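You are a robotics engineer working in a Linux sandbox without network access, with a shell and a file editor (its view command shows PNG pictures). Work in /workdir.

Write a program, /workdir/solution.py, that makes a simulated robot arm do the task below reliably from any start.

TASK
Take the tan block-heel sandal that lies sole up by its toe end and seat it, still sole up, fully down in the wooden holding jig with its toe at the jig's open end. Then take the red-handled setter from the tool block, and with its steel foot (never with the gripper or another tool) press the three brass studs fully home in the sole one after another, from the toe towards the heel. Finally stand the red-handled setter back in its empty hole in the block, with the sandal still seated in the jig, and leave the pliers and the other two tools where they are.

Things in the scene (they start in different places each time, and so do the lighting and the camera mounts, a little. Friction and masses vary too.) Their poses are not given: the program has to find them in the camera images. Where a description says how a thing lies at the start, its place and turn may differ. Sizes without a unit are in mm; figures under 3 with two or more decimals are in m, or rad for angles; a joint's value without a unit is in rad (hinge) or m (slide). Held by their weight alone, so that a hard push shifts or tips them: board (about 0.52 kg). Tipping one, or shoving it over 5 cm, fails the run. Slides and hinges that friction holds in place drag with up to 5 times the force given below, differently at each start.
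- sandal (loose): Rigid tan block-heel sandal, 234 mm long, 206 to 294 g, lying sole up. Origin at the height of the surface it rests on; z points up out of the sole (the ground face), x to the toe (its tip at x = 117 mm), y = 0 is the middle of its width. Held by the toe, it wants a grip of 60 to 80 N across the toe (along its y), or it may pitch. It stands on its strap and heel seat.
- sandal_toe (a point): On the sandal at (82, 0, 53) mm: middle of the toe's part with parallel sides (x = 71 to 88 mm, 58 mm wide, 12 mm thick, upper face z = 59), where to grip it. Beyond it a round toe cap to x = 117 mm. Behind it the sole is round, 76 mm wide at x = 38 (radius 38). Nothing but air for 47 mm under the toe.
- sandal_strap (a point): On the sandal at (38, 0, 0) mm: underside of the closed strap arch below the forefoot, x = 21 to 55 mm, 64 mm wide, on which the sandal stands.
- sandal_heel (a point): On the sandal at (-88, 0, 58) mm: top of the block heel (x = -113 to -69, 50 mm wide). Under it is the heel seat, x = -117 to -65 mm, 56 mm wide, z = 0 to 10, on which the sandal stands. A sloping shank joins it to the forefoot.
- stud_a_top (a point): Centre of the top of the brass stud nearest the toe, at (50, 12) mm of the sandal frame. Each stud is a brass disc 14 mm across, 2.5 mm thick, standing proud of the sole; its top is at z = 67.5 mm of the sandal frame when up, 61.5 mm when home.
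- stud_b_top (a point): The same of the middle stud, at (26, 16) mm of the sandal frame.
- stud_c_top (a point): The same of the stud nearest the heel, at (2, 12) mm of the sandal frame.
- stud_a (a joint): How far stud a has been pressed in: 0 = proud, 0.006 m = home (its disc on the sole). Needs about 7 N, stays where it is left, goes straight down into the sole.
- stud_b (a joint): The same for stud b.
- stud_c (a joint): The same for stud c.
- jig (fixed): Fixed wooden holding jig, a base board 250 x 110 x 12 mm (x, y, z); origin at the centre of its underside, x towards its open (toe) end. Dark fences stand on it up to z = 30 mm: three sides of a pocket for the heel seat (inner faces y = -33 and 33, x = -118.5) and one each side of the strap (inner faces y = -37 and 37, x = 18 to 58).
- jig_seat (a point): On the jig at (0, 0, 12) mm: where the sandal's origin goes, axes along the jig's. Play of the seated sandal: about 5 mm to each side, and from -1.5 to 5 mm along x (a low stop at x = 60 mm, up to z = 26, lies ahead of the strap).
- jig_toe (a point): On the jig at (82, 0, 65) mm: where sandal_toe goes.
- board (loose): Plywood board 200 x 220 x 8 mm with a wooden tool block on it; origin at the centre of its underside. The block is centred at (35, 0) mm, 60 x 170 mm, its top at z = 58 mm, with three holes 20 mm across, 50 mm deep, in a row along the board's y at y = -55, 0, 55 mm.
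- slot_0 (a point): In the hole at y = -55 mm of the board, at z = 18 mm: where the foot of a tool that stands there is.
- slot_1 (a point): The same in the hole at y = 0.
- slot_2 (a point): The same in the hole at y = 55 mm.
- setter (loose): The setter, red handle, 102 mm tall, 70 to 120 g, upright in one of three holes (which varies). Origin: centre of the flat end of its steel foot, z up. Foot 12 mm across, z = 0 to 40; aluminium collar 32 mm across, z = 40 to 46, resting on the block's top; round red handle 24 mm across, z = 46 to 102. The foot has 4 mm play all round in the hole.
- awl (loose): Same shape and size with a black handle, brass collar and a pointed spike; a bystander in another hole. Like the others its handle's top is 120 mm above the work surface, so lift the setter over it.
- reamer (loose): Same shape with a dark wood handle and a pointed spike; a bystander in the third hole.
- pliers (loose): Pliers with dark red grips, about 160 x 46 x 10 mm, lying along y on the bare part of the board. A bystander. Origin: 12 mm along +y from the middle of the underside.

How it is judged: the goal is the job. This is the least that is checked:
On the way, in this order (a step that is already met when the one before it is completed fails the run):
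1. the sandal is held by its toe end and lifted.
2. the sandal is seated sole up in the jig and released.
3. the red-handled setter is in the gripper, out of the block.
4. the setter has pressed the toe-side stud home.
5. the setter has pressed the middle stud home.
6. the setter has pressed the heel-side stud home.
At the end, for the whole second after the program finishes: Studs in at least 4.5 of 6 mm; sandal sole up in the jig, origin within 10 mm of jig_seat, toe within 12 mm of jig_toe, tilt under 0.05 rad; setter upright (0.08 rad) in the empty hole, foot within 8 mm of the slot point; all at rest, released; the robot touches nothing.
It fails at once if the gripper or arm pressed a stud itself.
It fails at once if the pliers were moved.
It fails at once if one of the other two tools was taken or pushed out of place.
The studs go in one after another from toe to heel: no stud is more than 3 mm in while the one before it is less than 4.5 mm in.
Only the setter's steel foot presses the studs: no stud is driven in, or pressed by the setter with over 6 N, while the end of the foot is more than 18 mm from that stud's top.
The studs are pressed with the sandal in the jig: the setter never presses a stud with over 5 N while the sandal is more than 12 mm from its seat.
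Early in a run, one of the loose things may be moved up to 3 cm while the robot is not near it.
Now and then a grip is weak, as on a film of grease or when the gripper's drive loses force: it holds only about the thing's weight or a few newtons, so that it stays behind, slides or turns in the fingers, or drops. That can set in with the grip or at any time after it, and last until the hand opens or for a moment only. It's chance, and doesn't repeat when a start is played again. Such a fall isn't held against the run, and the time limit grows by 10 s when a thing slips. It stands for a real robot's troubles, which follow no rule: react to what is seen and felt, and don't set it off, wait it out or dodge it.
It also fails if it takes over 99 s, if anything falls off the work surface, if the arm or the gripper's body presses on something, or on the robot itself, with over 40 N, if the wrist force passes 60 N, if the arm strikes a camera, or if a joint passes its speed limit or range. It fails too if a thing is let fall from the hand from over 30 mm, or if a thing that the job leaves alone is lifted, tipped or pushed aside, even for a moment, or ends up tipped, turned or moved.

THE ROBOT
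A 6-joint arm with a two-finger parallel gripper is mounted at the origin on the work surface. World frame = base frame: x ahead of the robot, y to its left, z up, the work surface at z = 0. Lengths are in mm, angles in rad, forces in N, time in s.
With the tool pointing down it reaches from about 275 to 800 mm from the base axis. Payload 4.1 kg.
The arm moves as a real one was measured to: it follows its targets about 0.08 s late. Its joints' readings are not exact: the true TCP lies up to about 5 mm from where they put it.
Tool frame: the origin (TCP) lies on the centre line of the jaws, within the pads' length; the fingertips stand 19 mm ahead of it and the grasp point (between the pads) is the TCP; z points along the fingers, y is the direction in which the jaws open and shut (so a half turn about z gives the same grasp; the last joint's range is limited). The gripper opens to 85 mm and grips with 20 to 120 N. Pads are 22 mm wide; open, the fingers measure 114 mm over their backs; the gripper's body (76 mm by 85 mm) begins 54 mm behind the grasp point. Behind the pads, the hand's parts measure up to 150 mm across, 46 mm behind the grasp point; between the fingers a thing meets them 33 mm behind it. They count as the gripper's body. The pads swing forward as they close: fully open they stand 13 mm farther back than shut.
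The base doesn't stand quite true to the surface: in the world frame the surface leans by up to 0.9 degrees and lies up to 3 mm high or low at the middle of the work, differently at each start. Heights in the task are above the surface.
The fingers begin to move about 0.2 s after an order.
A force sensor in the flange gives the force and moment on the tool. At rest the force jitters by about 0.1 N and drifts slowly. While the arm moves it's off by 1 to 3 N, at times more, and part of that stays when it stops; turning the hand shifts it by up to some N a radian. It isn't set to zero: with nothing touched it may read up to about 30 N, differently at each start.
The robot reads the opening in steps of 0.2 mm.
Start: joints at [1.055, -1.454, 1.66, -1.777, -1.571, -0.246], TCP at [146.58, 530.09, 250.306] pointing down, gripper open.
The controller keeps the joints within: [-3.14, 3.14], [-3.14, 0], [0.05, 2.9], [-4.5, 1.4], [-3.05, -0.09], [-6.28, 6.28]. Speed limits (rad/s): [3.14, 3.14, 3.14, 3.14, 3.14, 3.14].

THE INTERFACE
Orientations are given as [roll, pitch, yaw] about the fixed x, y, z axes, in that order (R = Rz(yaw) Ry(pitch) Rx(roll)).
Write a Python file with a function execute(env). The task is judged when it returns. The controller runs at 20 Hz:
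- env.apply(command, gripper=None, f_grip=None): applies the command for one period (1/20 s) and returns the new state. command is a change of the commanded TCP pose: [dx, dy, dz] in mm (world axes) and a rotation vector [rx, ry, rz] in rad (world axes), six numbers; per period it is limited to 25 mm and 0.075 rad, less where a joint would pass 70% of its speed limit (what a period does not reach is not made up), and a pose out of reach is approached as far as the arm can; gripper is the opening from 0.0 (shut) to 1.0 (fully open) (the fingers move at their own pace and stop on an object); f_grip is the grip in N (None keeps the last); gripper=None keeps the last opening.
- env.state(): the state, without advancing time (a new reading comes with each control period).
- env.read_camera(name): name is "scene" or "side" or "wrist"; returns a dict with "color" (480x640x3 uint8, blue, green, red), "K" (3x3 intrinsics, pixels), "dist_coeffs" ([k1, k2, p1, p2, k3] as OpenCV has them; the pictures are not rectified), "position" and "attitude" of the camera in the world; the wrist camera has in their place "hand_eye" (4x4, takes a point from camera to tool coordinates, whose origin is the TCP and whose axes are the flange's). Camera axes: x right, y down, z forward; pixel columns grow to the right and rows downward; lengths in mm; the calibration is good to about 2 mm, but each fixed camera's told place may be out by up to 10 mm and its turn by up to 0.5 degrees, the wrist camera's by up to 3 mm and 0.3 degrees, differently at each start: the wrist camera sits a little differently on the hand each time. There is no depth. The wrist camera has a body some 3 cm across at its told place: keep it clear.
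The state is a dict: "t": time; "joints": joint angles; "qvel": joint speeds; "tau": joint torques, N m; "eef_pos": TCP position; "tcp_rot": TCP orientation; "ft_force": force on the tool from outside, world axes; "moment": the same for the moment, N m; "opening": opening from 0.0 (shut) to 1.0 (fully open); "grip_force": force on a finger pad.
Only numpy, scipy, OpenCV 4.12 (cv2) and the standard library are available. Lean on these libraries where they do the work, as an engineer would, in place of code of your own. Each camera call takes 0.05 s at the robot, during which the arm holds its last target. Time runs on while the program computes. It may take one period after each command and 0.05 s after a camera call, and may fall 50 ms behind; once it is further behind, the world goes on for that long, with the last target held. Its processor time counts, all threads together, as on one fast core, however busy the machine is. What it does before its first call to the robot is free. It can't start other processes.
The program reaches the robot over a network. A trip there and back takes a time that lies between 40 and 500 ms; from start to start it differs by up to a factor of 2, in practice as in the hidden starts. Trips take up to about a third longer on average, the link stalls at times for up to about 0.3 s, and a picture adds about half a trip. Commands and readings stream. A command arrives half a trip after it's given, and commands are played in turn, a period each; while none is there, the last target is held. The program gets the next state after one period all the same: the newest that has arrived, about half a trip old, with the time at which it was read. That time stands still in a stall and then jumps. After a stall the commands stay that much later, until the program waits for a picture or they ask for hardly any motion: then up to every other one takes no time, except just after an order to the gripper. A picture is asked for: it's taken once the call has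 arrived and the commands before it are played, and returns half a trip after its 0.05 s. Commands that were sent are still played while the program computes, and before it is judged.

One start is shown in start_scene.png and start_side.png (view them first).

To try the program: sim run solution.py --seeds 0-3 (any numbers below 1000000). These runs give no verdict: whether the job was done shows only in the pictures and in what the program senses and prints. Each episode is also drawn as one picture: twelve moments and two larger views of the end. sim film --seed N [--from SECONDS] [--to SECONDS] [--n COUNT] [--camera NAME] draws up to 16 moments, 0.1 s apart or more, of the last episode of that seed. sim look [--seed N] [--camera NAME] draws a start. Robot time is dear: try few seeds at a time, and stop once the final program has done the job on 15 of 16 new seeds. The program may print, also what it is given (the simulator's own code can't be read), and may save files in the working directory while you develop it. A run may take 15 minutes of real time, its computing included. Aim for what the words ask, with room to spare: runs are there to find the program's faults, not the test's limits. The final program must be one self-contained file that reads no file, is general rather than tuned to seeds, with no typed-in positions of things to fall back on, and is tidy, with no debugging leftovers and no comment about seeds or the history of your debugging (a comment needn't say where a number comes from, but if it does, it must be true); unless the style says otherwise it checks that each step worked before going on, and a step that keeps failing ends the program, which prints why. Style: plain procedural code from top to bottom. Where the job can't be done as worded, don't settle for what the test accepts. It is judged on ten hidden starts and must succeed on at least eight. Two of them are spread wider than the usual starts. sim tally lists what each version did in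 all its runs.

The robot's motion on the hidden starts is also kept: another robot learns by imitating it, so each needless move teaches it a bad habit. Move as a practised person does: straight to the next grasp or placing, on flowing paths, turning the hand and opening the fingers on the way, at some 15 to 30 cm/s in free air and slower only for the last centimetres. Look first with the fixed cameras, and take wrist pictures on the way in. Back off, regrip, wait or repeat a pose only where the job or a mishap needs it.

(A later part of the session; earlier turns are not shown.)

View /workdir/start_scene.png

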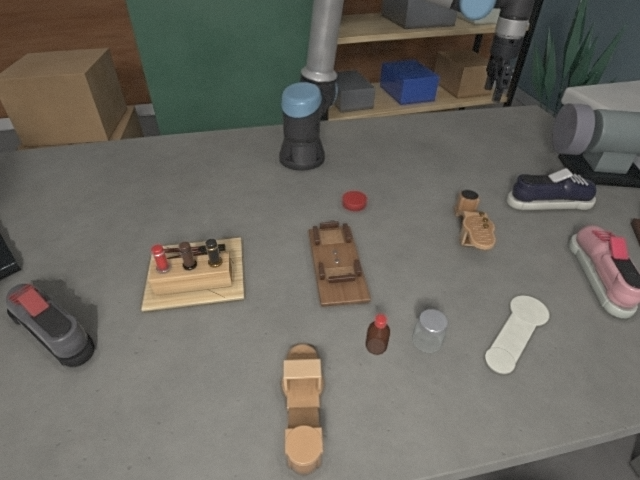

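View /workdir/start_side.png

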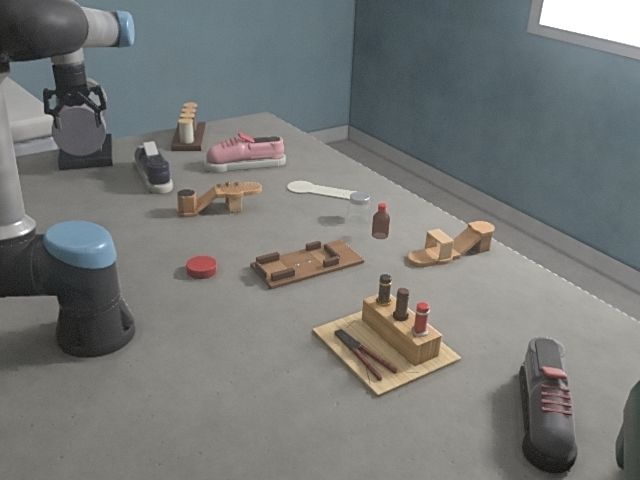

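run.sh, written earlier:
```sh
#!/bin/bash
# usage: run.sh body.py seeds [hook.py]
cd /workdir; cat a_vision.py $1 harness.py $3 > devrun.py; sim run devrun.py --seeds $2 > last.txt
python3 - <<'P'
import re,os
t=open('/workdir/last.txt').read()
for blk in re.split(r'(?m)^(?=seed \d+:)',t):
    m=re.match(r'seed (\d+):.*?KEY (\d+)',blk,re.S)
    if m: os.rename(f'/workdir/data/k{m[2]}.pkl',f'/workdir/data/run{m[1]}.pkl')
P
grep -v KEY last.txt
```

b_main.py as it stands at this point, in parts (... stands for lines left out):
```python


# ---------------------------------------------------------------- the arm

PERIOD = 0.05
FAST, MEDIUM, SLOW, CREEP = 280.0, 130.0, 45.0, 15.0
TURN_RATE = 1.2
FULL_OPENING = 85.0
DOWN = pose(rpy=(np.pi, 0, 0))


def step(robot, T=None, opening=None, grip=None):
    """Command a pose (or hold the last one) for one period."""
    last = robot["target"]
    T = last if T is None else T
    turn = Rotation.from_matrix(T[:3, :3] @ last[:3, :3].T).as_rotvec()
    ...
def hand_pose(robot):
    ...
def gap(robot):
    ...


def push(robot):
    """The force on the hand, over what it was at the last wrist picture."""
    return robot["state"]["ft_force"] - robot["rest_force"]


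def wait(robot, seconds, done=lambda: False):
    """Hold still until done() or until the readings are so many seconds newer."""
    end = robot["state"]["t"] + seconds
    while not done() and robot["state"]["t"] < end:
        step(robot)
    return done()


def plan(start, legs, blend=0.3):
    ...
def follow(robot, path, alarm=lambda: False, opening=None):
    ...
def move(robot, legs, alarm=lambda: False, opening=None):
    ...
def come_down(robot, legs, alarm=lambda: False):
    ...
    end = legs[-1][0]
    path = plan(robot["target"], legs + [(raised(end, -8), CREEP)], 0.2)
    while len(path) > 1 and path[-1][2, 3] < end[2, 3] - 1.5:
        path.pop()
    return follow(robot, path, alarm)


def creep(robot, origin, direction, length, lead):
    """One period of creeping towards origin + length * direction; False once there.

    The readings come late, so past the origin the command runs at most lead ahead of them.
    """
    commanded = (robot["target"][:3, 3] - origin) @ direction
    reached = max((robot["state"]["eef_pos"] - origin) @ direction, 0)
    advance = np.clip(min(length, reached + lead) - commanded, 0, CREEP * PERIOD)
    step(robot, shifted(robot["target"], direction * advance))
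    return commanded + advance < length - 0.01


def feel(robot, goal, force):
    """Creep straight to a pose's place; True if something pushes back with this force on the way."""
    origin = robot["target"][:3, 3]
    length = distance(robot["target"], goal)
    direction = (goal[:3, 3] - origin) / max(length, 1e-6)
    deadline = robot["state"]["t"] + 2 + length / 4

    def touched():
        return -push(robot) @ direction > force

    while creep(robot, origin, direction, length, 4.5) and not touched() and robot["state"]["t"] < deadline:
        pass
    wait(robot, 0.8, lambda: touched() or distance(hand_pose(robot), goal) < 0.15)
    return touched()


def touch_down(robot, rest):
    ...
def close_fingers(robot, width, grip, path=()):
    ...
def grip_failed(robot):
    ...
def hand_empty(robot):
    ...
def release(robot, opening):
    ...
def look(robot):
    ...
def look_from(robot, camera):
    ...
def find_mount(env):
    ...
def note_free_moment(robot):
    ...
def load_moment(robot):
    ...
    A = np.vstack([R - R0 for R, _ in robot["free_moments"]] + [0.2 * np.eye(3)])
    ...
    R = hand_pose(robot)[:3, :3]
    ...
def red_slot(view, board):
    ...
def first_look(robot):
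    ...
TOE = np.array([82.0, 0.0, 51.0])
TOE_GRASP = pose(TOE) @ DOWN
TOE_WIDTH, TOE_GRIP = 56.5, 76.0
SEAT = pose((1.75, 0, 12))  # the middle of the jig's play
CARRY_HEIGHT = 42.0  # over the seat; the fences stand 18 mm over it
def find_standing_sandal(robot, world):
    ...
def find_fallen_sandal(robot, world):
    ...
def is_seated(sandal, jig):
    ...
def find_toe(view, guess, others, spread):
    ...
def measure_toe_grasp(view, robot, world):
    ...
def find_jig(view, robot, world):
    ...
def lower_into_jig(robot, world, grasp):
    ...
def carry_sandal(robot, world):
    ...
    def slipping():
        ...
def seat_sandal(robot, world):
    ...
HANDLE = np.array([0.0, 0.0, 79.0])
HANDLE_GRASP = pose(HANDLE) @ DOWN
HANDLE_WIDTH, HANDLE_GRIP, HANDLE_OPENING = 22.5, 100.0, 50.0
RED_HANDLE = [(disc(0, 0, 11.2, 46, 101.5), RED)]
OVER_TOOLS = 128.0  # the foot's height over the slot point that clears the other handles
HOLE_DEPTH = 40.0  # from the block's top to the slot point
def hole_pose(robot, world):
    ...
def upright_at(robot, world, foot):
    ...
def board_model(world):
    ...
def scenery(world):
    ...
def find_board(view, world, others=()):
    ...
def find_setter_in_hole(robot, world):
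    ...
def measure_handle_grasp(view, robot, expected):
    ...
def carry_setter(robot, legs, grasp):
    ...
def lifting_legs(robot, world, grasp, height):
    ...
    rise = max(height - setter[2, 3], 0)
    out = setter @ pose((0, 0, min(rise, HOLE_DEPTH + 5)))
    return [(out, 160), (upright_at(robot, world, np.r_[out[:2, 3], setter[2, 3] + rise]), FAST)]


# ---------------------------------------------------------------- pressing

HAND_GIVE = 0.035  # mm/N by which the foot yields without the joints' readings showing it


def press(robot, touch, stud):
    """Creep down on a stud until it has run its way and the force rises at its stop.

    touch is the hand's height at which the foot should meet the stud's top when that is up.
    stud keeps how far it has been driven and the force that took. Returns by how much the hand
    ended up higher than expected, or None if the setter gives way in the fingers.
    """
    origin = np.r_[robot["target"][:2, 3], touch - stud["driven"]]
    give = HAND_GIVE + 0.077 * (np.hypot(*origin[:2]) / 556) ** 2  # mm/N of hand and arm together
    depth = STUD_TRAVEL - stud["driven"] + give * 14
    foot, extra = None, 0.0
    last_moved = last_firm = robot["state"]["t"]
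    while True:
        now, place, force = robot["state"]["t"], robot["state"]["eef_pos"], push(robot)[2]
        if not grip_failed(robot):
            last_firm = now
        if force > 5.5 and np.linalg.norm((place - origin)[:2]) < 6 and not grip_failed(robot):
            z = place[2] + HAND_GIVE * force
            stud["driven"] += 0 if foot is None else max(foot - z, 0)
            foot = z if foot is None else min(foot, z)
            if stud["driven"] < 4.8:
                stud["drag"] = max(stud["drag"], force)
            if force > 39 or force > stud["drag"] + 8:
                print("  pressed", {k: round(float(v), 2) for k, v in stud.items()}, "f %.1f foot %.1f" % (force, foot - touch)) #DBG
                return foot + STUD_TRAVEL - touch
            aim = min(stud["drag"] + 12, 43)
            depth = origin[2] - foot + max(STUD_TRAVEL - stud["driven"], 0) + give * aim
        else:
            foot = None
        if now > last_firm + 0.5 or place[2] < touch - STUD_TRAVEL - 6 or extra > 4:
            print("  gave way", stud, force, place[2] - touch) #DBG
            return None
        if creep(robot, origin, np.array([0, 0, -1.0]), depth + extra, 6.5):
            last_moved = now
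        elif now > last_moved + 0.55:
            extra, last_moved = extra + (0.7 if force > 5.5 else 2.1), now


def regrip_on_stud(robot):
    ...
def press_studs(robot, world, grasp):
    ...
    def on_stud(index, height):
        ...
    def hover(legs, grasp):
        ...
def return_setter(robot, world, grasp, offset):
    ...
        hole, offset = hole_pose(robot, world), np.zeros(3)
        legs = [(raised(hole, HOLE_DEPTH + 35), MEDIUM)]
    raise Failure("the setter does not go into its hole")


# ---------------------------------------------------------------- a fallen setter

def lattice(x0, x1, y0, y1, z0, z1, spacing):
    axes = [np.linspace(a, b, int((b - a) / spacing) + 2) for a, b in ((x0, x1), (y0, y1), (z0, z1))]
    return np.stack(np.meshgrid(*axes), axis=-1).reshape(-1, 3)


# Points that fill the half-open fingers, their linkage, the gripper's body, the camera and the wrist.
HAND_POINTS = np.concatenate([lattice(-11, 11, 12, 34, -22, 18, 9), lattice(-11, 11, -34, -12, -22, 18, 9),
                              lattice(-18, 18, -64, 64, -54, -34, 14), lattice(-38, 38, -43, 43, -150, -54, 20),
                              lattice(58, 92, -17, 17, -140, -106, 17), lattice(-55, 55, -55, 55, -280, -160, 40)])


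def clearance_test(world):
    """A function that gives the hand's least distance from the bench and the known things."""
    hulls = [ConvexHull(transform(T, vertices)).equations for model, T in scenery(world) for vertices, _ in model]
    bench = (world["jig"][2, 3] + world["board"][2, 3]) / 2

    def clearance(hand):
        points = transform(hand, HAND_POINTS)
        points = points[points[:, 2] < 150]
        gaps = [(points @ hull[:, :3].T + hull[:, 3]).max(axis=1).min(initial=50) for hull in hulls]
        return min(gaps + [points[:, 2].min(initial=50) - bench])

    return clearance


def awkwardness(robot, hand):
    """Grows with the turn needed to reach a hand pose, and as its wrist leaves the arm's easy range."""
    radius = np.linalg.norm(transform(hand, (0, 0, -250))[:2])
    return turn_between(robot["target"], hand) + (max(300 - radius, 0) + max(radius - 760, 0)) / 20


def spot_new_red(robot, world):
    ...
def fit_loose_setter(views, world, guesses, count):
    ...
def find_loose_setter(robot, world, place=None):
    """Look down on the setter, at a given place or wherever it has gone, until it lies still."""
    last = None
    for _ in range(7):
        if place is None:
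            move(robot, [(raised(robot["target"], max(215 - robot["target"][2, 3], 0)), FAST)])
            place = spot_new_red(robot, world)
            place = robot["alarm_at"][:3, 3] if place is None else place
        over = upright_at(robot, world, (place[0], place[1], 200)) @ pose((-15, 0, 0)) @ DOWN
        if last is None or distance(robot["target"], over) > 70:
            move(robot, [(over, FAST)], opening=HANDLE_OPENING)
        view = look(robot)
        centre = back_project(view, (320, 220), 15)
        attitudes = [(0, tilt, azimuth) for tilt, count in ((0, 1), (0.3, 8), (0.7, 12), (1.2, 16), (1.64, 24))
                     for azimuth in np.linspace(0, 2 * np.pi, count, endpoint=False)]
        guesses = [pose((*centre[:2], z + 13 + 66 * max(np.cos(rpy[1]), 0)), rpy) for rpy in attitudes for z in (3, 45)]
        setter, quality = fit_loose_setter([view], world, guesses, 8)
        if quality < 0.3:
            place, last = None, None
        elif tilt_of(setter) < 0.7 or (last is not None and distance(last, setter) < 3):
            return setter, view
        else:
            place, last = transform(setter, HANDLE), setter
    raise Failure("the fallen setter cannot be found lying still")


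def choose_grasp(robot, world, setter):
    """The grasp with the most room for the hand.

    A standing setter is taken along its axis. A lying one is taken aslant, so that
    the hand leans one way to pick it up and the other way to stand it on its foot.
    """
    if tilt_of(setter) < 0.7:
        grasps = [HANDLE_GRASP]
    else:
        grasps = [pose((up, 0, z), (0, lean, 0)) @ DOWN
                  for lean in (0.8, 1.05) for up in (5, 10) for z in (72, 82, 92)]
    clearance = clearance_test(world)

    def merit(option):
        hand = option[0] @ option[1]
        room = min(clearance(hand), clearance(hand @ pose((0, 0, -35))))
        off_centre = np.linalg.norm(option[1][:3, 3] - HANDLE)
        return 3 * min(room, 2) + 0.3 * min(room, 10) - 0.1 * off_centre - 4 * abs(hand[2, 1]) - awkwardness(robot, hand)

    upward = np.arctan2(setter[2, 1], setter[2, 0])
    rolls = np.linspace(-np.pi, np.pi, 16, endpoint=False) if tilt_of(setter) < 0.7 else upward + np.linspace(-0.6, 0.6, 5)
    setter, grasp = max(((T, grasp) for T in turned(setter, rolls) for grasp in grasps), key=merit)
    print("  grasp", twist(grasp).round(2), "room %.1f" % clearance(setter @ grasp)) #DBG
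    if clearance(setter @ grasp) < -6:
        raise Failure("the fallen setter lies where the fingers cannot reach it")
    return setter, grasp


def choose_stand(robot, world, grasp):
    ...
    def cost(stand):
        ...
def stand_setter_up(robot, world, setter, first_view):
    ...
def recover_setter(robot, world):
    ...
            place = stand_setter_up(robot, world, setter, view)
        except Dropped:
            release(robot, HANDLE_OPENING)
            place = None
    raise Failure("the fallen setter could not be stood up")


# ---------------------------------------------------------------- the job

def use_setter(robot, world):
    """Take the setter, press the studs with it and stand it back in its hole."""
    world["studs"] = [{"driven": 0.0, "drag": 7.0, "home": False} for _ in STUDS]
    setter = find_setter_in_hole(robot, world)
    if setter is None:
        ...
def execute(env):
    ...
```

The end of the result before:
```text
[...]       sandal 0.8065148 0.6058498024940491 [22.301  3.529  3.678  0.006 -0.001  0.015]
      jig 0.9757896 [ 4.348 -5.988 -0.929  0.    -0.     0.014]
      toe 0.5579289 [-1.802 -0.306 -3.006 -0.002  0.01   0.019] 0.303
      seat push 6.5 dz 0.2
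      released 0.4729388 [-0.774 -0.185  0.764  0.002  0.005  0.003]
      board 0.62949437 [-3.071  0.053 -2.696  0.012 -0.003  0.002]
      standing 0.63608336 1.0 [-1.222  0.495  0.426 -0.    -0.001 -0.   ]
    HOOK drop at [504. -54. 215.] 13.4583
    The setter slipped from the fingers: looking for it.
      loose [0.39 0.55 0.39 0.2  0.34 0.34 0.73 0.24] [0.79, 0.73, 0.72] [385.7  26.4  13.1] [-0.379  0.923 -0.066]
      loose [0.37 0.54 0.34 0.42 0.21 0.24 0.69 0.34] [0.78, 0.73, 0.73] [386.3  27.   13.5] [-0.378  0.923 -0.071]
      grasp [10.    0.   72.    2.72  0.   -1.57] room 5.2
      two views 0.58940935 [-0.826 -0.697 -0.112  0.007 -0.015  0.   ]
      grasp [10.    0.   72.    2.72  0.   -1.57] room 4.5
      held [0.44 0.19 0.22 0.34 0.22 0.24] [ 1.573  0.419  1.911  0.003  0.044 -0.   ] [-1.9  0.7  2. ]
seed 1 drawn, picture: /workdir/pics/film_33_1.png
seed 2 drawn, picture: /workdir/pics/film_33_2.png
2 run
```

```bash
cd /workdir; python3 show.py 1 7,8,10,11,12,13,14,17,18,19,20,21; sim film --seed 2 --from 16 --to 28.4 --n 16 --camera side
```

View /workdir/v.png

View /workdir/pics/film_33_2.png

```text
picture: /workdir/pics/part_2_2.png
```

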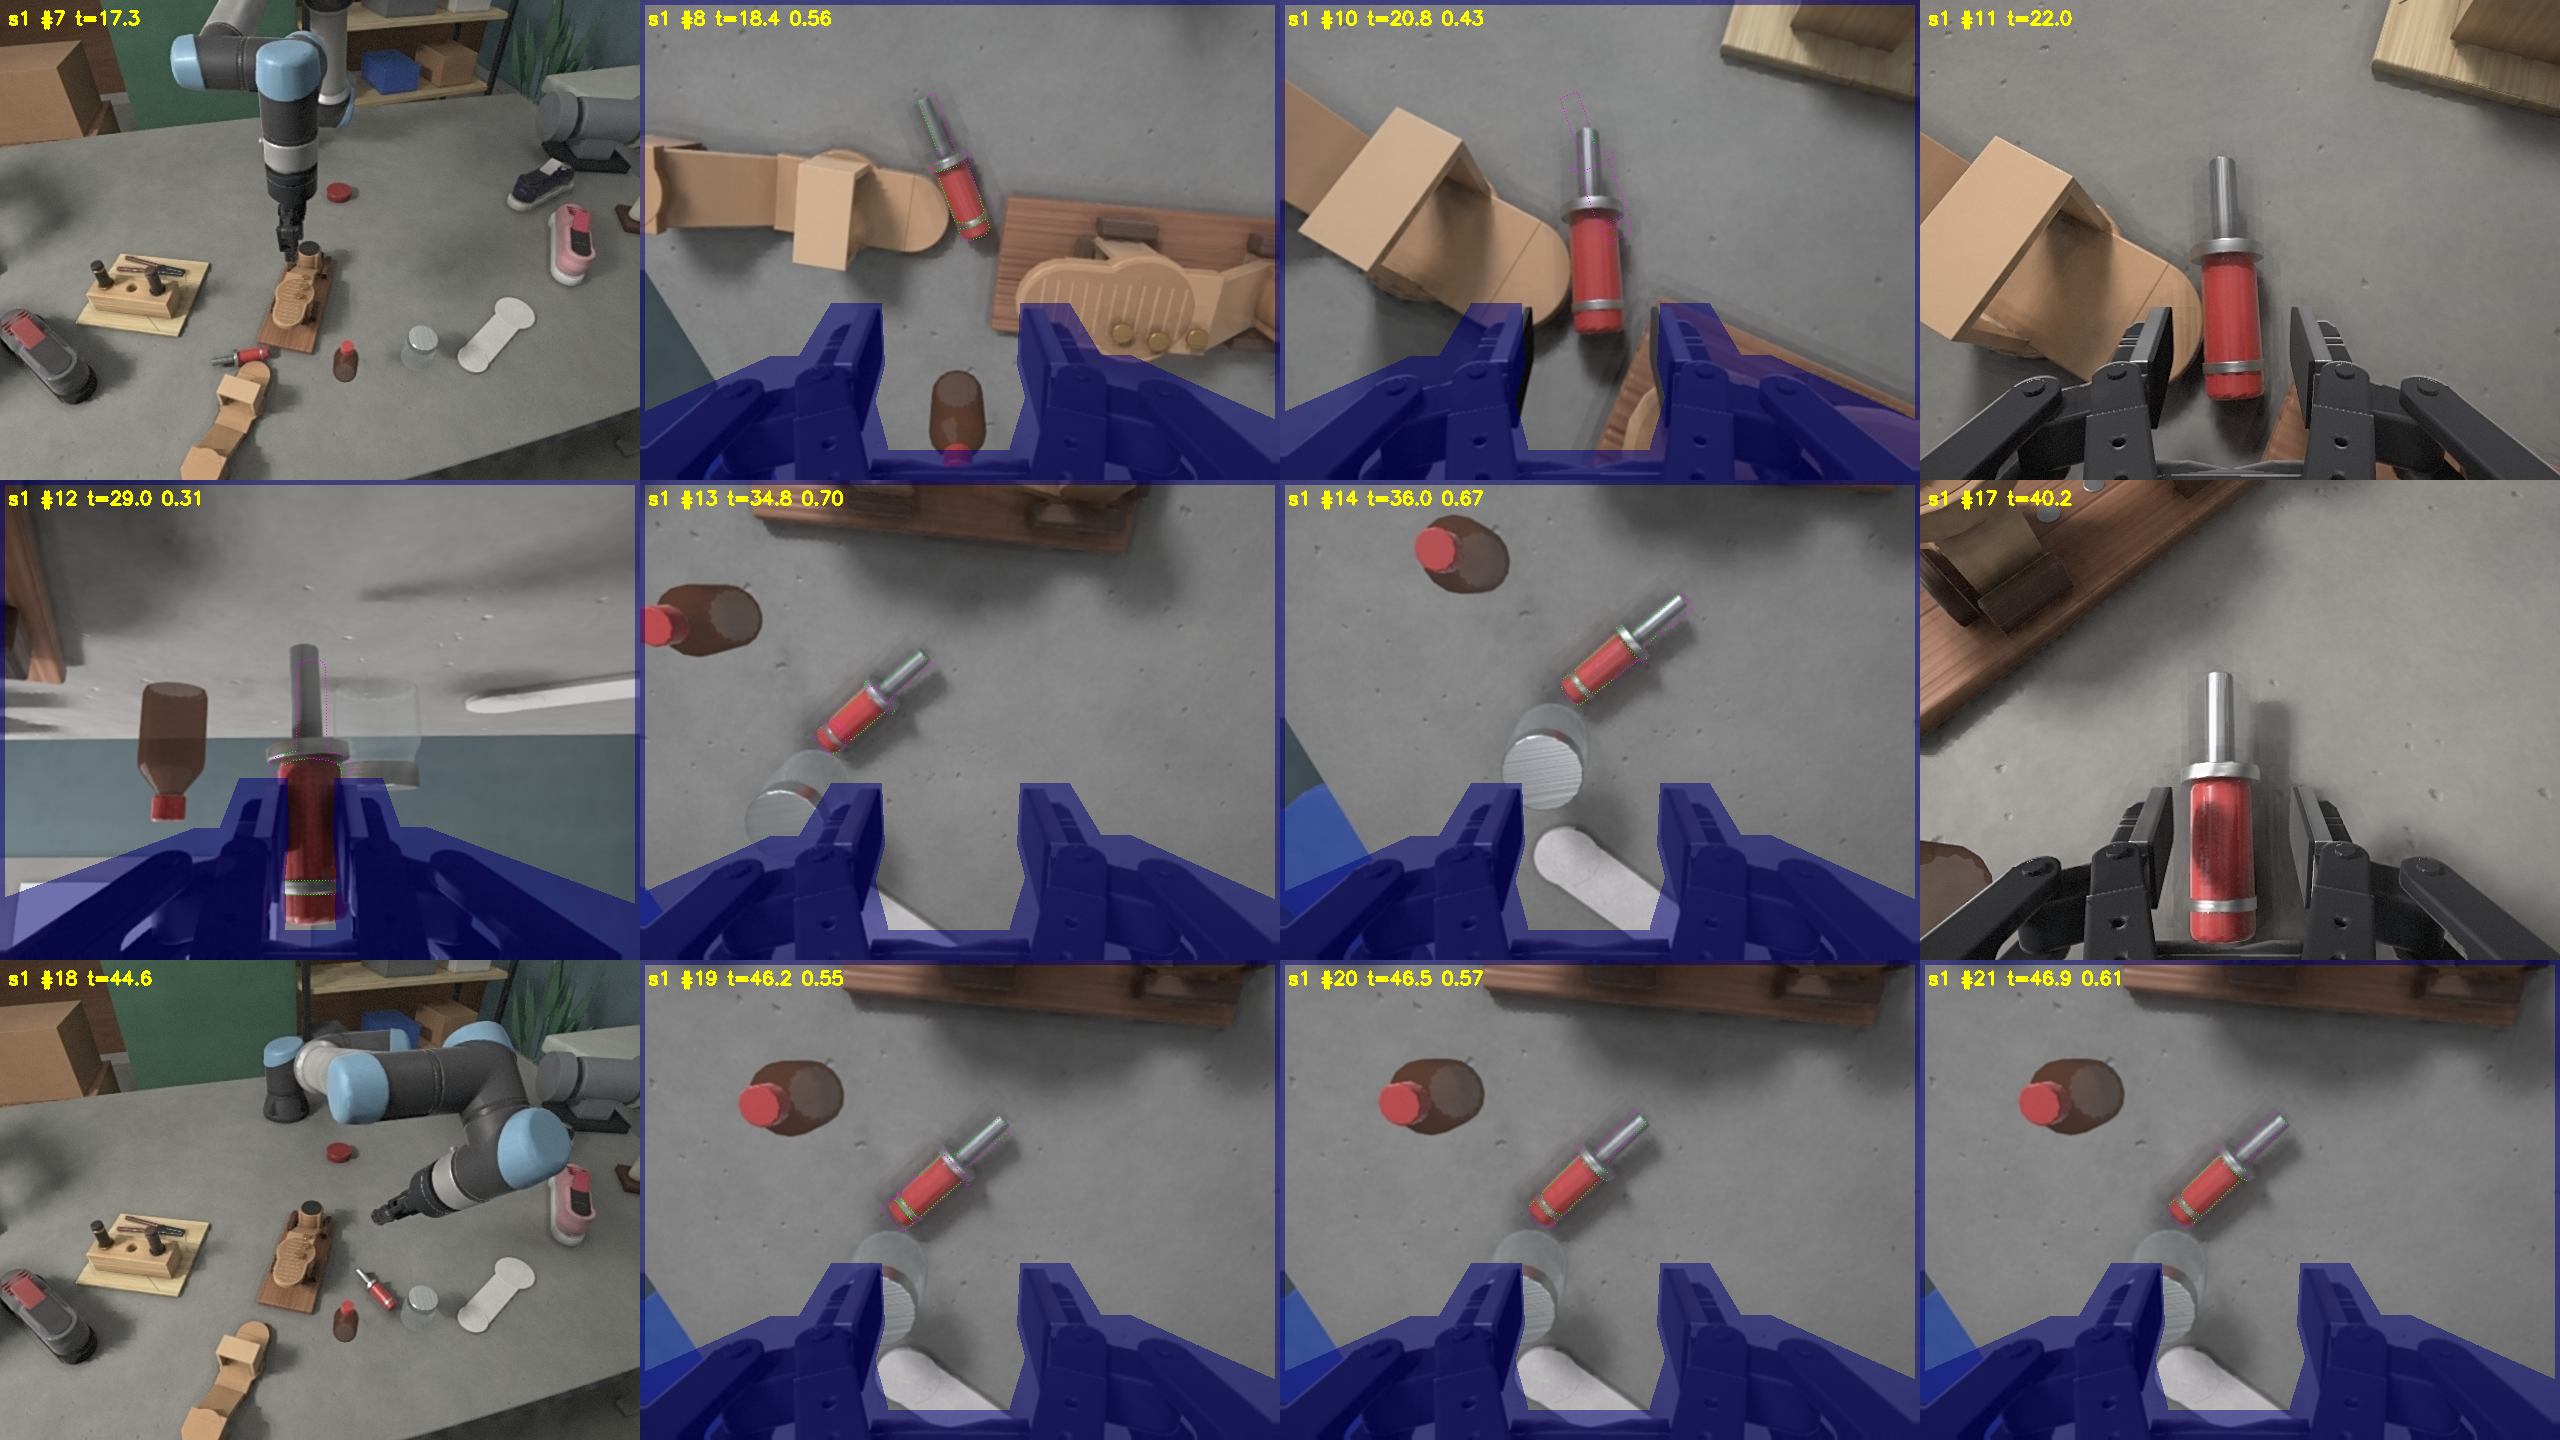

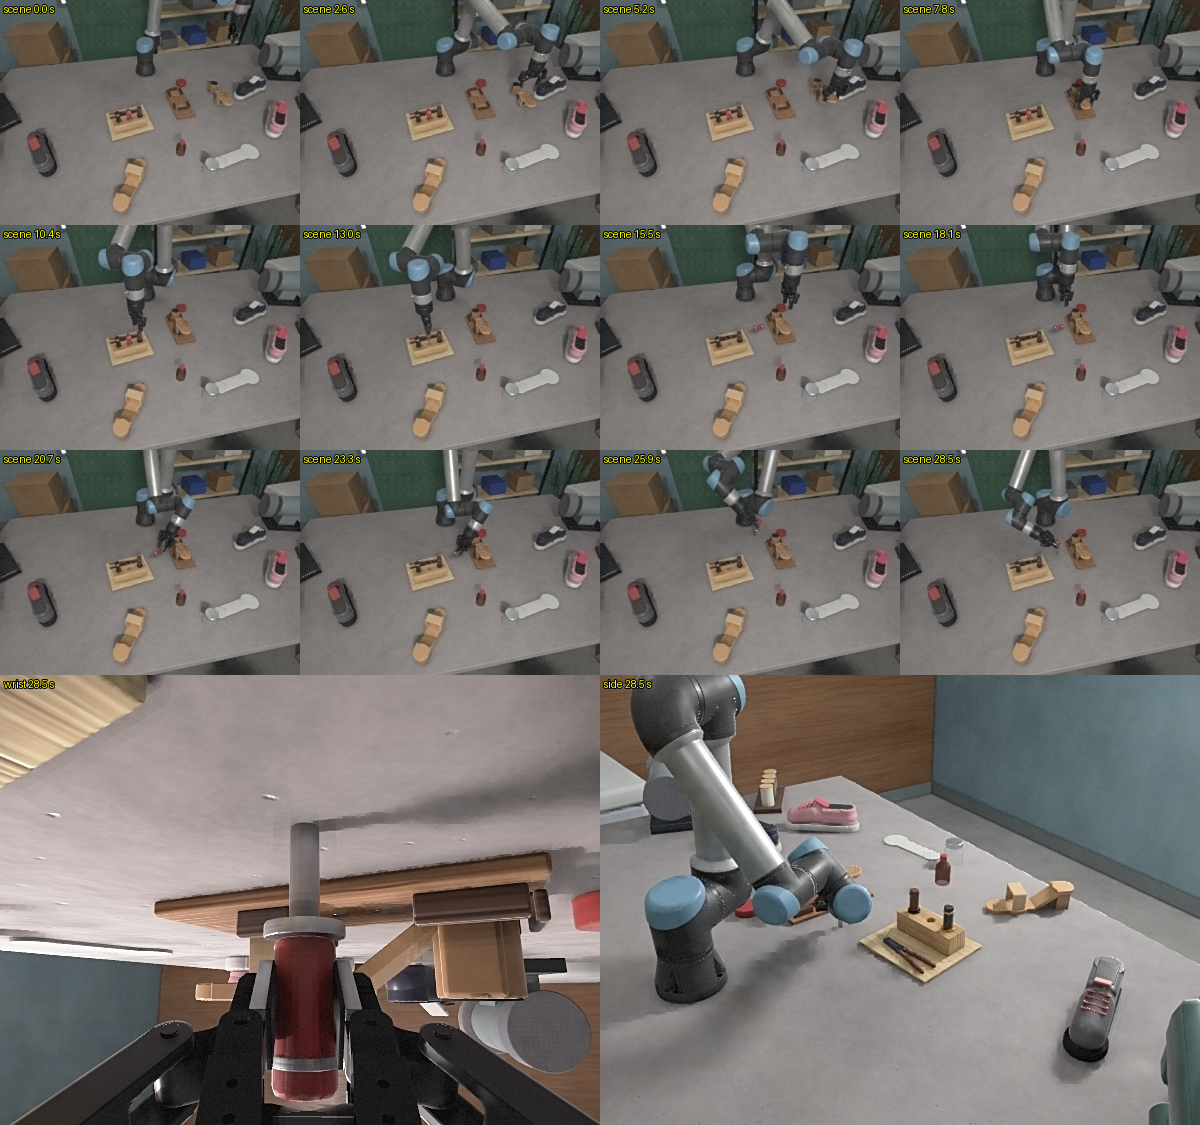

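```bash
cd /workdir; python3 - <<'E'
s=open('b_main.py').read()
def rep(a,b):
    global s
    assert s.count(a)==1,(s.count(a),a); s=s.replace(a,b)
rep('''HAND_GIVE = 0.035  # mm/N by which the foot yields without the joints' readings showing it


''','')
rep('''FULL_OPENING = 85.0
''','''FULL_OPENING = 85.0
HAND_GIVE = 0.035  # mm/N by which a held thing yields without the joints' readings showing it
''')
rep('''def wait(robot''','''def give(robot):
    """mm/N by which arm and hand together yield to an upward push; the arm is softer farther out."""
    return HAND_GIVE + 0.077 * (np.hypot(*robot["target"][:2, 3]) / 556) ** 2


def wait(robot''')
rep("creep(robot, origin, direction, length, 4.5)","creep(robot, origin, direction, length, lead)")
rep('''def feel(robot, goal, force):
    """Creep straight to a pose's place; True if something pushes back with this force on the way."""
''','''def feel(robot, goal, force, overshoot=30.0):
    """Creep straight to a pose's place; True if something pushes back with this force on the way.

    overshoot is about the most force that can build up before the readings show the touch.
    """
    lead = overshoot * give(robot)
''')
rep('''deadline = robot["state"]["t"] + 2 + length / 4''','''deadline = robot["state"]["t"] + 2 + length / 3''')
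rep('''    give = HAND_GIVE + 0.077 * (np.hypot(*origin[:2]) / 556) ** 2  # mm/N of hand and arm together
''','')
rep("+ give * 14","+ give(robot) * 14"); rep("+ give * aim","+ give(robot) * aim")
rep('''lattice(-11, 11, 12, 34, -22, 18, 9), lattice(-11, 11, -34, -12, -22, 18, 9),
''','''lattice(-11, 11, 12, 26, 0, 18, 9), lattice(-11, 11, -26, -12, 0, 18, 9),
                              lattice(-11, 11, 12, 33, -25, -5, 9), lattice(-11, 11, -33, -12, -25, -5, 9),
''')
rep('''    radius = np.linalg.norm(transform(hand, (0, 0, -250))[:2])
    return turn_between(robot["target"], hand) + (max(300 - radius, 0) + max(radius - 760, 0)) / 20''','''    radius = np.linalg.norm(transform(hand, (0, 0, -250))[:2])
    return turn_between(robot["target"], hand) + (max(300 - radius, 0) + max(radius - 790, 0)) / 5''')
rep("(last is not None and distance(last, setter) < 3)","(last is not None and np.abs(np.subtract(*(project(view, transform(T, HANDLE)) for T in (last, setter)))).max() < 4)")
i=s.index("def choose_grasp"); j=s.index("# ---------------------------------------------------------------- the job")
s=s[:i]+'''def settled(world, handle):
    """The setter's pose from its handle's. One that lies flat rests on its collar and its end."""
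    axis = handle[:3, 2]
    if abs(axis[2] + np.sin(LYING_SLOPE)) < 0.12 and handle[2, 3] - bench_height(world, handle[:2, 3]) < 19:
        place = (*handle[:2, 3], (handle[2, 3] + bench_height(world, handle[:2, 3]) + LYING_HEIGHT) / 2)
        handle = pose(place, (0, np.pi / 2 + LYING_SLOPE, np.arctan2(axis[1], axis[0])))
    return handle @ pose(-HANDLE)


def choose_grasp(robot, world, setter):
    """The grasp with the most room for the hand, and the setter's pose turned about its axis to suit.

    A standing setter is taken along its axis. A lying one is taken aslant, so that the hand leans
    one way to pick it up and the other way to stand it on its foot, or failing that from above.
    """
    if tilt_of(setter) < STANDING:
        rolls, grasps = np.linspace(-np.pi, np.pi, 16, endpoint=False), [(HANDLE_GRASP, 0)]
    else:
        rolls = np.arctan2(setter[2, 1], setter[2, 0]) + np.linspace(-0.6, 0.6, 5)
        grasps = [(pose((up, 0, z), (0, lean, 0)) @ DOWN, cost + abs(z - 79) / 10 + up / 4)
                  for lean, cost in ((0.8, 0), (1.0, 1.5)) for up in (6, 10) for z in (74, 82, 90)]
        grasps += [(pose((up, 0, z), (0, np.pi / 2, 0)) @ pose(rpy=(0, 0, flip)) @ DOWN, 6 + up / 4)
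                   for up in (8, 13) for z in (65, 85) for flip in (0, np.pi)]
    clearance = clearance_test(world)

    def merit(option):
        T, grasp, cost = option
        hand = T @ grasp
        room = min(clearance(hand), clearance(hand @ pose((0, 0, -35))))
        return 3 * min(room, 1) + 0.1 * min(room, 10) - cost - 6 * abs(hand[2, 1]) - 0.5 * awkwardness(robot, hand)

    setter, grasp, _ = max(((T, *grasp) for T in turned(setter, rolls) for grasp in grasps), key=merit)
    print("  grasp", twist(grasp).round(2), "lean %.2f room %.1f" % (np.arccos(-grasp[2, 2]), clearance(setter @ grasp))) #DBG
    if clearance(setter @ grasp) < -6:
        raise Failure("the fallen setter lies where the fingers cannot reach it")
    return setter, grasp


def choose_rest(robot, world, grasp, upright):
    """A pose for the held setter, upright or lying, on free bench near by where the hand has room."""
    first = world["first_views"]["scene"]
    grid = np.stack(np.meshgrid(np.arange(150, 900, 5), np.arange(-700, 700, 5), indexing="ij"), axis=-1)
    colours = sample(first["image"], project(first, np.dstack([grid, np.zeros(grid.shape[:2])])))
    bare = (np.ptp(colours, axis=2) < 14) & (np.abs(colours.mean(axis=2) - 120) < 45)
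    room = 5 * cv2.distanceTransform(bare.astype(np.uint8), cv2.DIST_L2, 3)
    reach = np.linalg.norm(grid, axis=2)
    way = np.linalg.norm(grid - robot["target"][:2, 3], axis=2)
    merit = np.where((reach > 420) & (reach < 620), np.minimum(room, 95) - 0.08 * way, -np.inf)
    spot = grid.reshape(-1, 2)[np.argmax(merit)]
    clearance = clearance_test(world)

    def cost(rest):
        leaning = rest @ (grasp if upright else pose(HANDLE + (10, 0, 0), (0, 0.8, 0)) @ DOWN)
        camera = (transform(leaning, robot["mount"][:3, 3])[:2] - grid[0, 0]) / 5
        camera_room = sample(room, camera[None, None, ::-1])[0, 0] if upright else 0
        return (awkwardness(robot, rest @ grasp) + 0.3 * awkwardness(robot, leaning)
                - min(clearance(leaning), 25) / 3 - min(camera_room, 40) / 25)

    shape = np.eye(4) if upright else pose((0, 0, LYING_HEIGHT), (0, -np.pi / 2 - LYING_SLOPE, 0)) @ pose(-HANDLE)
    places = turned(pose((*spot, bench_height(world, spot))), np.linspace(-np.pi, np.pi, 16, endpoint=False))
    return min((place @ shape for place in places), key=cost)


def shift_lying_setter(robot, world, setter, first_view):
    """Pick up the lying setter and stand it on the bench, or at least lay it where it is easy to take.

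    Returns where it is then, or None if that is not known.
    """
    setter, grasp = choose_grasp(robot, world, setter)
    before = setter @ grasp @ pose((0, 0, -60))
    move(robot, [(raised(before, 70), 200), (before, MEDIUM)], opening=38)
    handle, quality = fit([first_view, look(robot)], about(SETTER, HANDLE), setter @ pose(HANDLE),
                          (8, 8, 8, 0.15, 0.15, 0.001), scenery(world), (16, 10, 7, 4, 3, 3))
    print("  two views", quality, twist(between(setter @ pose(HANDLE), handle)).round(3), handle[:3, 3].round(1), handle[:3, 2].round(3)) #DBG
    if quality < 0.25:
        return None
    setter, grasp = choose_grasp(robot, world, settled(world, handle))
    pick = setter @ grasp
    move(robot, [(pick @ pose((0, 0, -45)), MEDIUM), (pick @ pose((0, 0, -22)), 80)])
    look(robot)
    if feel(robot, pick, 4):
        move(robot, [(hand_pose(robot) @ pose((0, 0, -2)), SLOW)])
    if not close_fingers(robot, HANDLE_WIDTH, HANDLE_GRIP):
        raise Dropped
    grasp = between(setter, robot["target"])
    upright = grasp[2, 2] < -0.3 and distance(robot["target"], pick) < 6
    rest = choose_rest(robot, world, grasp, upright)
    legs = [(raised(T, 200 - (T @ grasp)[2, 3]), 200) for T in (setter, rest)] + [(raised(rest, 20), 200)]
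    _, grasp = carry_setter(robot, legs, grasp)
    come_down(robot, [(raised(rest, 16) @ grasp, SLOW), (raised(rest, 8) @ grasp, SLOW)])
    feel(robot, raised(rest, -12) @ grasp, 3, overshoot=20)
    wait(robot, 0.5)
    move(robot, [(raised(hand_pose(robot), push(robot)[2] * HAND_GIVE), SLOW)])
    release(robot, HANDLE_OPENING)
    back = robot["target"] @ pose((0, 0, -60))
    move(robot, [(back, MEDIUM), (raised(back, 60), 200)])
    return transform(rest, HANDLE)


def recover_setter(robot, world):
    """Find the setter and, if it lies, stand it up. Returns its pose, turned for the hand to take it."""
    place = None
    for _ in range(5):
        setter, view = find_loose_setter(robot, world, place)
        if tilt_of(setter) < STANDING:
            return choose_grasp(robot, world, setter if tilt_of(setter) > 0.12 else levelled(setter, HANDLE))[0]
        try:
            place = shift_lying_setter(robot, world, setter, view)
        except Dropped:
            release(robot, HANDLE_OPENING)
            move(robot, [(robot["target"] @ pose((0, 0, -50)), MEDIUM)])
            place = None
    raise Failure("the fallen setter could not be stood up")


'''+s[j:]
rep("elif tilt_of(setter) < 0.7 or","elif tilt_of(setter) < STANDING or")
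rep('''def lattice(''','''STANDING = 0.7  # the most tilt at which the setter is taken along its axis
LYING_SLOPE, LYING_HEIGHT = 0.068, 13.5  # of the handle's axis when collar and end lie on the bench


def bench_height(world, place):
    """The bench's height at a place, going by the jig and the board."""
    things = (world["jig"], world["board"])
    return np.average([T[2, 3] for T in things], weights=[1 / (np.linalg.norm(T[:2, 3] - place) + 30) for T in things])


def lattice(''')
rep('''    bench = (world["jig"][2, 3] + world["board"][2, 3]) / 2
''','')
rep("points[:, 2].min(initial=50) - bench])","points[:, 2].min(initial=50) - bench_height(world, hand[:2, 3])])")
open('b_main.py','w').write(s)
E
cat > dips.py <<'E'
import sys,pickle,numpy as np
for s in sys.argv[1:]:
    try: pics,log,_=pickle.load(open(f'/workdir/data/run{s}.pkl','rb'))
    except Exception: continue
    ref=None;low=[]
    for c,g,st in log:
        if g is not None:
            ref=0 if g==0 else None
        f=st['grip_force']
        if ref is not None:
            if ref>60 and f<.8*ref: low.append((round(st['t'],2),int(f),round(st['opening']*85,1)))
            ref=max(ref,min(f,100))
    if low: print(s,len(low),low[:14],'...',low[-1])
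E
./run.sh b_main.py 5-12 > out.txt; grep -vE "survey|mount|board|  jig" out.txt; python3 dips.py $(seq 5 12)
```

```text
seed 5: ran (27.98 s, 0.65 s of it while the program computed)
  peaks (forces smoothed over 0.04 s; joint_speed as a share of its limit): {'wrist_N': 27.65, 'joint_speed': 0.25}
  printed:
      sandal 0.8544401 0.6334043145179749 [ 5.967  4.588  2.498  0.006 -0.01   0.018]
      toe 0.38988015 [-1.159 -0.262 -1.941  0.     0.007  0.017] 0.235
      seat push 3.1 dz 0.5
      released 0.44256082 [-1.608 -0.55   3.232  0.004  0.03   0.008]
      standing 0.65403944 1.0 [ 1.268  0.189 -0.154 -0.     0.001 -0.   ]
      held [0.78 0.78 0.52 0.3  0.79 0.38] [-0.852  0.114 -0.841  0.     0.021  0.   ] [-2.5  0.1 -0.8]
      seated 0.73965627 [ 0.597  1.726 -1.437  0.006 -0.     0.   ]
      pressed {'driven': 5.95, 'drag': 13.64, 'home': 0.0} f 26.6 foot -1.4
      pressed {'driven': 5.89, 'drag': 13.64, 'home': 0.0} f 22.1 foot -5.8
      pressed {'driven': 5.9, 'drag': 13.64, 'home': 0.0} f 26.2 foot -6.0
      held [0.72 0.72 0.63 0.32 0.68 0.61] [-0.777  0.158 -0.719  0.001  0.023  0.   ] [-2.6  0.2 -0.7]
      place-pick [-0.057  0.005 -0.159  0.     0.001 -0.   ]
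      standing 0.6617246 1.0 [ 1.047  0.498  0.016 -0.     0.    -0.   ]
    Done: the sandal is seated, its studs are home and the setter is back in its hole.
seed 6: ran (27.21 s, 0.47 s of it while the program computed)
  peaks (forces smoothed over 0.04 s; joint_speed as a share of its limit): {'wrist_N': 25.92, 'joint_speed': 0.38}
  printed:
      sandal 0.83406264 0.6450052857398987 [ 2.703  0.923  0.353  0.006 -0.008 -0.005]
      toe 0.48552975 [-1.207  0.14  -2.475  0.002  0.039  0.008] 0.22
      seat push 4.9 dz 0.1
      released 0.4176893 [-1.698 -0.706  3.4    0.007  0.032  0.009]
      standing 0.60669875 1.0 [-2.257 -0.782  0.572  0.    -0.001 -0.   ]
      held [0.68 0.68 0.45 0.33 0.68 0.16] [-0.398  0.034 -0.013  0.001  0.014  0.   ] [-1.5  0.1 -0. ]
      seated 0.63706404 [ 0.781  2.506 -1.012  0.    -0.001  0.001]
      pressed {'driven': 5.76, 'drag': 8.64, 'home': 0.0} f 17.4 foot -2.0
      pressed {'driven': 5.87, 'drag': 11.94, 'home': 0.0} f 23.5 foot -5.7
      pressed {'driven': 5.89, 'drag': 12.14, 'home': 0.0} f 23.2 foot -5.8
      held [0.71 0.71 0.49 0.32 0.71 0.72] [-0.857 -0.004 -0.812  0.     0.012  0.   ] [-1.8  0.  -0.8]
      place-pick [ 0.102 -0.014  0.593 -0.    -0.001 -0.   ]
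      standing 0.61180705 1.0 [-1.845 -0.045  0.546 -0.    -0.001  0.   ]
    Done: the sandal is seated, its studs are home and the setter is back in its hole.
seed 7: ran (29.07 s, 0.68 s of it while the program computed)
  peaks (forces smoothed over 0.04 s; joint_speed as a share of its limit): {'wrist_N': 29.22, 'joint_speed': 0.54}
  printed:
      sandal 0.74464667 0.6262409090995789 [17.828 -1.827  4.28   0.01  -0.003  0.01 ]
      toe 0.59703183 [-1.432 -0.439 -2.683 -0.001  0.009  0.024] 0.32
      seat push 8.1 dz 0.6
      released 0.5130762 [ 0.421 -1.197  1.062  0.007 -0.005  0.019]
      standing 0.71983564 1.0 [-0.712  0.557  0.333 -0.    -0.     0.   ]
      held [0.75 0.75 0.66 0.69 0.32 0.18] [ 0.561 -0.125 -0.335 -0.     0.007 -0.   ] [ 0.  -0.1 -0.3]
      seated 0.692829 [ 1.076  0.255 -2.247  0.001 -0.006  0.003]
      pressed {'driven': 5.87, 'drag': 12.63, 'home': 0.0} f 23.4 foot -1.8
      pressed {'driven': 5.66, 'drag': 12.67, 'home': 0.0} f 27.5 foot -6.1
      pressed {'driven': 5.91, 'drag': 13.05, 'home': 0.0} f 25.5 foot -6.1
      held [0.8  0.8  0.67 0.7  0.35 0.18] [ 0.727 -0.162  0.082 -0.001  0.011  0.   ] [-0.1 -0.2  0.1]
      place-pick [ 0.02   0.005  0.323  0.    -0.     0.   ]
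      standing 0.7285481 1.0 [-0.364 -0.352  0.238  0.    -0.     0.   ]
    Done: the sandal is seated, its studs are home and the setter is back in its hole.
seed 8: ran (28.35 s, 0.59 s of it while the program computed)
  peaks (forces smoothed over 0.04 s; joint_speed as a share of its limit): {'wrist_N': 26.19, 'joint_speed': 0.48}
  printed:
      sandal 0.9183451 0.6101704835891724 [ 1.265 16.568 -1.06   0.007 -0.     0.035]
      toe 0.44542256 [-1.087 -0.003 -2.538 -0.     0.011  0.017] 0.32
      seat push 5.9 dz -0.3
      released 0.3756759 [-1.27  -0.929  1.802  0.002  0.025  0.014]
      standing 0.6258036 1.0 [-1.008  0.157  0.414  0.    -0.001  0.   ]
      held [0.61 0.61 0.6  0.53 0.22 0.26] [ 0.695 -0.167  0.725 -0.001  0.011 -0.   ] [-0.2 -0.3  0.7]
      seated 0.6554123 [ 1.894 -0.261 -2.564 -0.007 -0.005  0.009]
      pressed {'driven': 5.91, 'drag': 12.45, 'home': 0.0} f 21.3 foot -2.8
      pressed {'driven': 5.99, 'drag': 12.45, 'home': 0.0} f 24.2 foot -5.9
      pressed {'driven': 5.95, 'drag': 12.45, 'home': 0.0} f 23.9 foot -5.9
      held [0.72 0.72 0.65 0.4  0.22 0.6 ] [ 0.424 -0.138  0.54  -0.     0.019 -0.   ] [-1.1 -0.1  0.6]
      place-pick [ 0.056 -0.039  0.415 -0.    -0.001  0.   ]
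      standing 0.6353525 1.0 [-1.304 -0.686  0.448  0.    -0.001  0.   ]
    Done: the sandal is seated, its studs are home and the setter is back in its hole.
seed 9: ran (30.05 s, 0.62 s of it while the program computed)
  peaks (forces smoothed over 0.04 s; joint_speed as a share of its limit): {'wrist_N': 29.17, 'joint_speed': 0.4}
  printed:
      sandal 0.7899478 0.6820963025093079 [25.651 -6.671 -2.896  0.003 -0.001  0.036]
      toe 0.49114102 [-2.046 -0.646 -2.304 -0.002  0.022  0.004] 0.281
      seat push 8.8 dz 0.9
      released 0.48926753 [-0.313 -1.309  2.606 -0.008  0.005  0.012]
      standing 0.43724635 1.0 [-1.993 -0.158  0.4   -0.    -0.001 -0.   ]
      held [0.57 0.57 0.54 0.22 0.53 0.27] [ 1.057 -0.052  0.882  0.    -0.021  0.   ] [ 2.7 -0.   0.9]
      seated 0.61909986 [ 0.188  0.648 -1.469  0.001  0.005 -0.003]
      pressed {'driven': 5.83, 'drag': 13.04, 'home': 0.0} f 21.6 foot -2.4
      pressed {'driven': 5.78, 'drag': 13.04, 'home': 0.0} f 23.7 foot -5.9
      pressed {'driven': 5.83, 'drag': 13.04, 'home': 0.0} f 23.1 foot -5.9
      held [0.51 0.51 0.48 0.41 0.16 0.4 ] [ 0.909  0.028  0.498 -0.    -0.026  0.   ] [3.  0.  0.5]
      place-pick [ 0.054  0.005  0.423  0.    -0.001 -0.   ]
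      standing 0.4677672 1.0 [-2.078 -0.811  0.459  0.    -0.001 -0.   ]
    Done: the sandal is seated, its studs are home and the setter is back in its hole.
seed 10: ran (28.19 s, 0.53 s of it while the program computed)
  peaks (forces smoothed over 0.04 s; joint_speed as a share of its limit): {'wrist_N': 27.97, 'joint_speed': 0.48}
  printed:
      sandal 0.9224498 0.5842145085334778 [ -0.755 -15.454   3.506  -0.005   0.001   0.027]
      toe 0.53863406 [-1.5   -0.475 -2.873 -0.001  0.023  0.011] 0.257
      seat push 6.4 dz 0.3
      released 0.5697049 [-1.898 -0.568  1.948  0.     0.024  0.005]
      standing 0.5295577 1.0 [ 0.059 -1.207  0.198  0.001 -0.     0.   ]
      held [0.6  0.6  0.47 0.21 0.45 0.13] [ 0.358 -0.176 -0.27  -0.001  0.018  0.   ] [-1.  -0.2 -0.3]
      seated 0.5771588 [ 0.274  0.42  -2.427  0.004  0.006 -0.009]
      pressed {'driven': 5.7, 'drag': 13.16, 'home': 0.0} f 22.6 foot -1.1
      pressed {'driven': 5.81, 'drag': 13.16, 'home': 0.0} f 23.9 foot -6.2
      pressed {'driven': 5.89, 'drag': 13.27, 'home': 0.0} f 23.5 foot -6.0
      held [0.54 0.54 0.38 0.37 0.25 0.16] [ 0.649 -0.201  0.32  -0.001  0.02  -0.   ] [-0.9 -0.2  0.3]
      place-pick [ 0.023 -0.064  0.206 -0.001 -0.     0.   ]
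      standing 0.54478496 1.0 [-1.455 -0.67   0.305  0.    -0.    -0.   ]
    Done: the sandal is seated, its studs are home and the setter is back in its hole.
seed 11: ran (28.79 s, 0.6 s of it while the program computed)
  peaks (forces smoothed over 0.04 s; joint_speed as a share of its limit): {'wrist_N': 26.65, 'joint_speed': 0.28}
  printed:
      sandal 0.8676928 0.5779525637626648 [-9.134  7.41  -6.001  0.004 -0.004  0.004]
      toe 0.6968056 [-0.513 -0.216 -1.387  0.002  0.005  0.008] 0.35
      toe 0.71748114 [-0.806 -0.106 -1.765  0.002  0.008  0.01 ] 0.264
      seat push 8.2 dz -1.4
      released 0.6340448 [-0.134 -0.33   0.34   0.004  0.008  0.008]
      standing 0.5899623 1.0 [-1.702  0.485  0.58  -0.    -0.001 -0.   ]
      held [0.68 0.68 0.38 0.3  0.19 0.29] [-0.19   0.23   1.083  0.001  0.01   0.   ] [-1.   0.3  1.1]
      seated 0.6226009 [ 0.269  3.332 -3.636  0.004 -0.004  0.004]
      pressed {'driven': 5.88, 'drag': 12.79, 'home': 0.0} f 23.6 foot -2.1
      pressed {'driven': 6.0, 'drag': 12.79, 'home': 0.0} f 26.1 foot -6.2
      pressed {'driven': 5.93, 'drag': 12.8, 'home': 0.0} f 26.0 foot -6.1
      held [0.65 0.65 0.57 0.44 0.24 0.33] [-0.333  0.179  0.85   0.001  0.01   0.   ] [-1.1  0.2  0.9]
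      place-pick [ 0.107  0.02   0.599  0.    -0.001 -0.   ]
      standing 0.6096794 1.0 [-1.439  1.014  0.543 -0.    -0.001  0.   ]
    Done: the sandal is seated, its studs are home and the setter is back in its hole.
seed 12: ran (27.05 s, 0.56 s of it while the program computed)
  peaks (forces smoothed over 0.04 s; joint_speed as a share of its limit): {'wrist_N': 27.31, 'joint_speed': 0.29}
  printed:
      sandal 0.870094 0.5531814694404602 [-13.245   7.629  -1.467   0.004  -0.006   0.015]
      toe 0.62899226 [-1.046 -0.359 -1.76  -0.002  0.006  0.015] 0.27
      seat push 11.0 dz -1.1
      released 0.5738975 [-0.469 -2.416  0.581 -0.01   0.009  0.018]
      standing 0.66580504 1.0 [-0.325 -1.102  0.31   0.    -0.     0.   ]
      held [0.83 0.83 0.85 0.33 0.34 0.39] [-0.465  0.001 -0.458 -0.     0.009 -0.   ] [-1.2  0.  -0.5]
      seated 0.7663148 [ 2.167  1.708 -3.068  0.002 -0.014  0.001]
      pressed {'driven': 5.98, 'drag': 12.7, 'home': 0.0} f 25.3 foot -2.3
      pressed {'driven': 5.97, 'drag': 12.7, 'home': 0.0} f 25.9 foot -6.0
      pressed {'driven': 5.92, 'drag': 12.7, 'home': 0.0} f 25.4 foot -6.0
      held [0.66 0.66 0.63 0.13 0.27 0.16] [-0.251  0.138  0.07   0.001  0.013  0.   ] [-1.3  0.2  0.1]
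      place-pick [ 0.032 -0.022  0.291 -0.    -0.     0.   ]
      standing 0.6774907 1.0 [-0.577 -0.418  0.254  0.    -0.     0.   ]
    Done: the sandal is seated, its studs are home and the setter is back in its hole.
seed 5 drawn, picture: /workdir/pics/film_41_5.png
seed 6 drawn, picture: /workdir/pics/film_41_6.png
seed 7 drawn, picture: /workdir/pics/film_41_7.png
seed 8 drawn, picture: /workdir/pics/film_41_8.png
seed 9 drawn, picture: /workdir/pics/film_41_9.png
seed 10 drawn, picture: /workdir/pics/film_41_10.png
seed 11 drawn, picture: /workdir/pics/film_41_11.png
seed 12 drawn, picture: /workdir/pics/film_41_12.png
8 run
```

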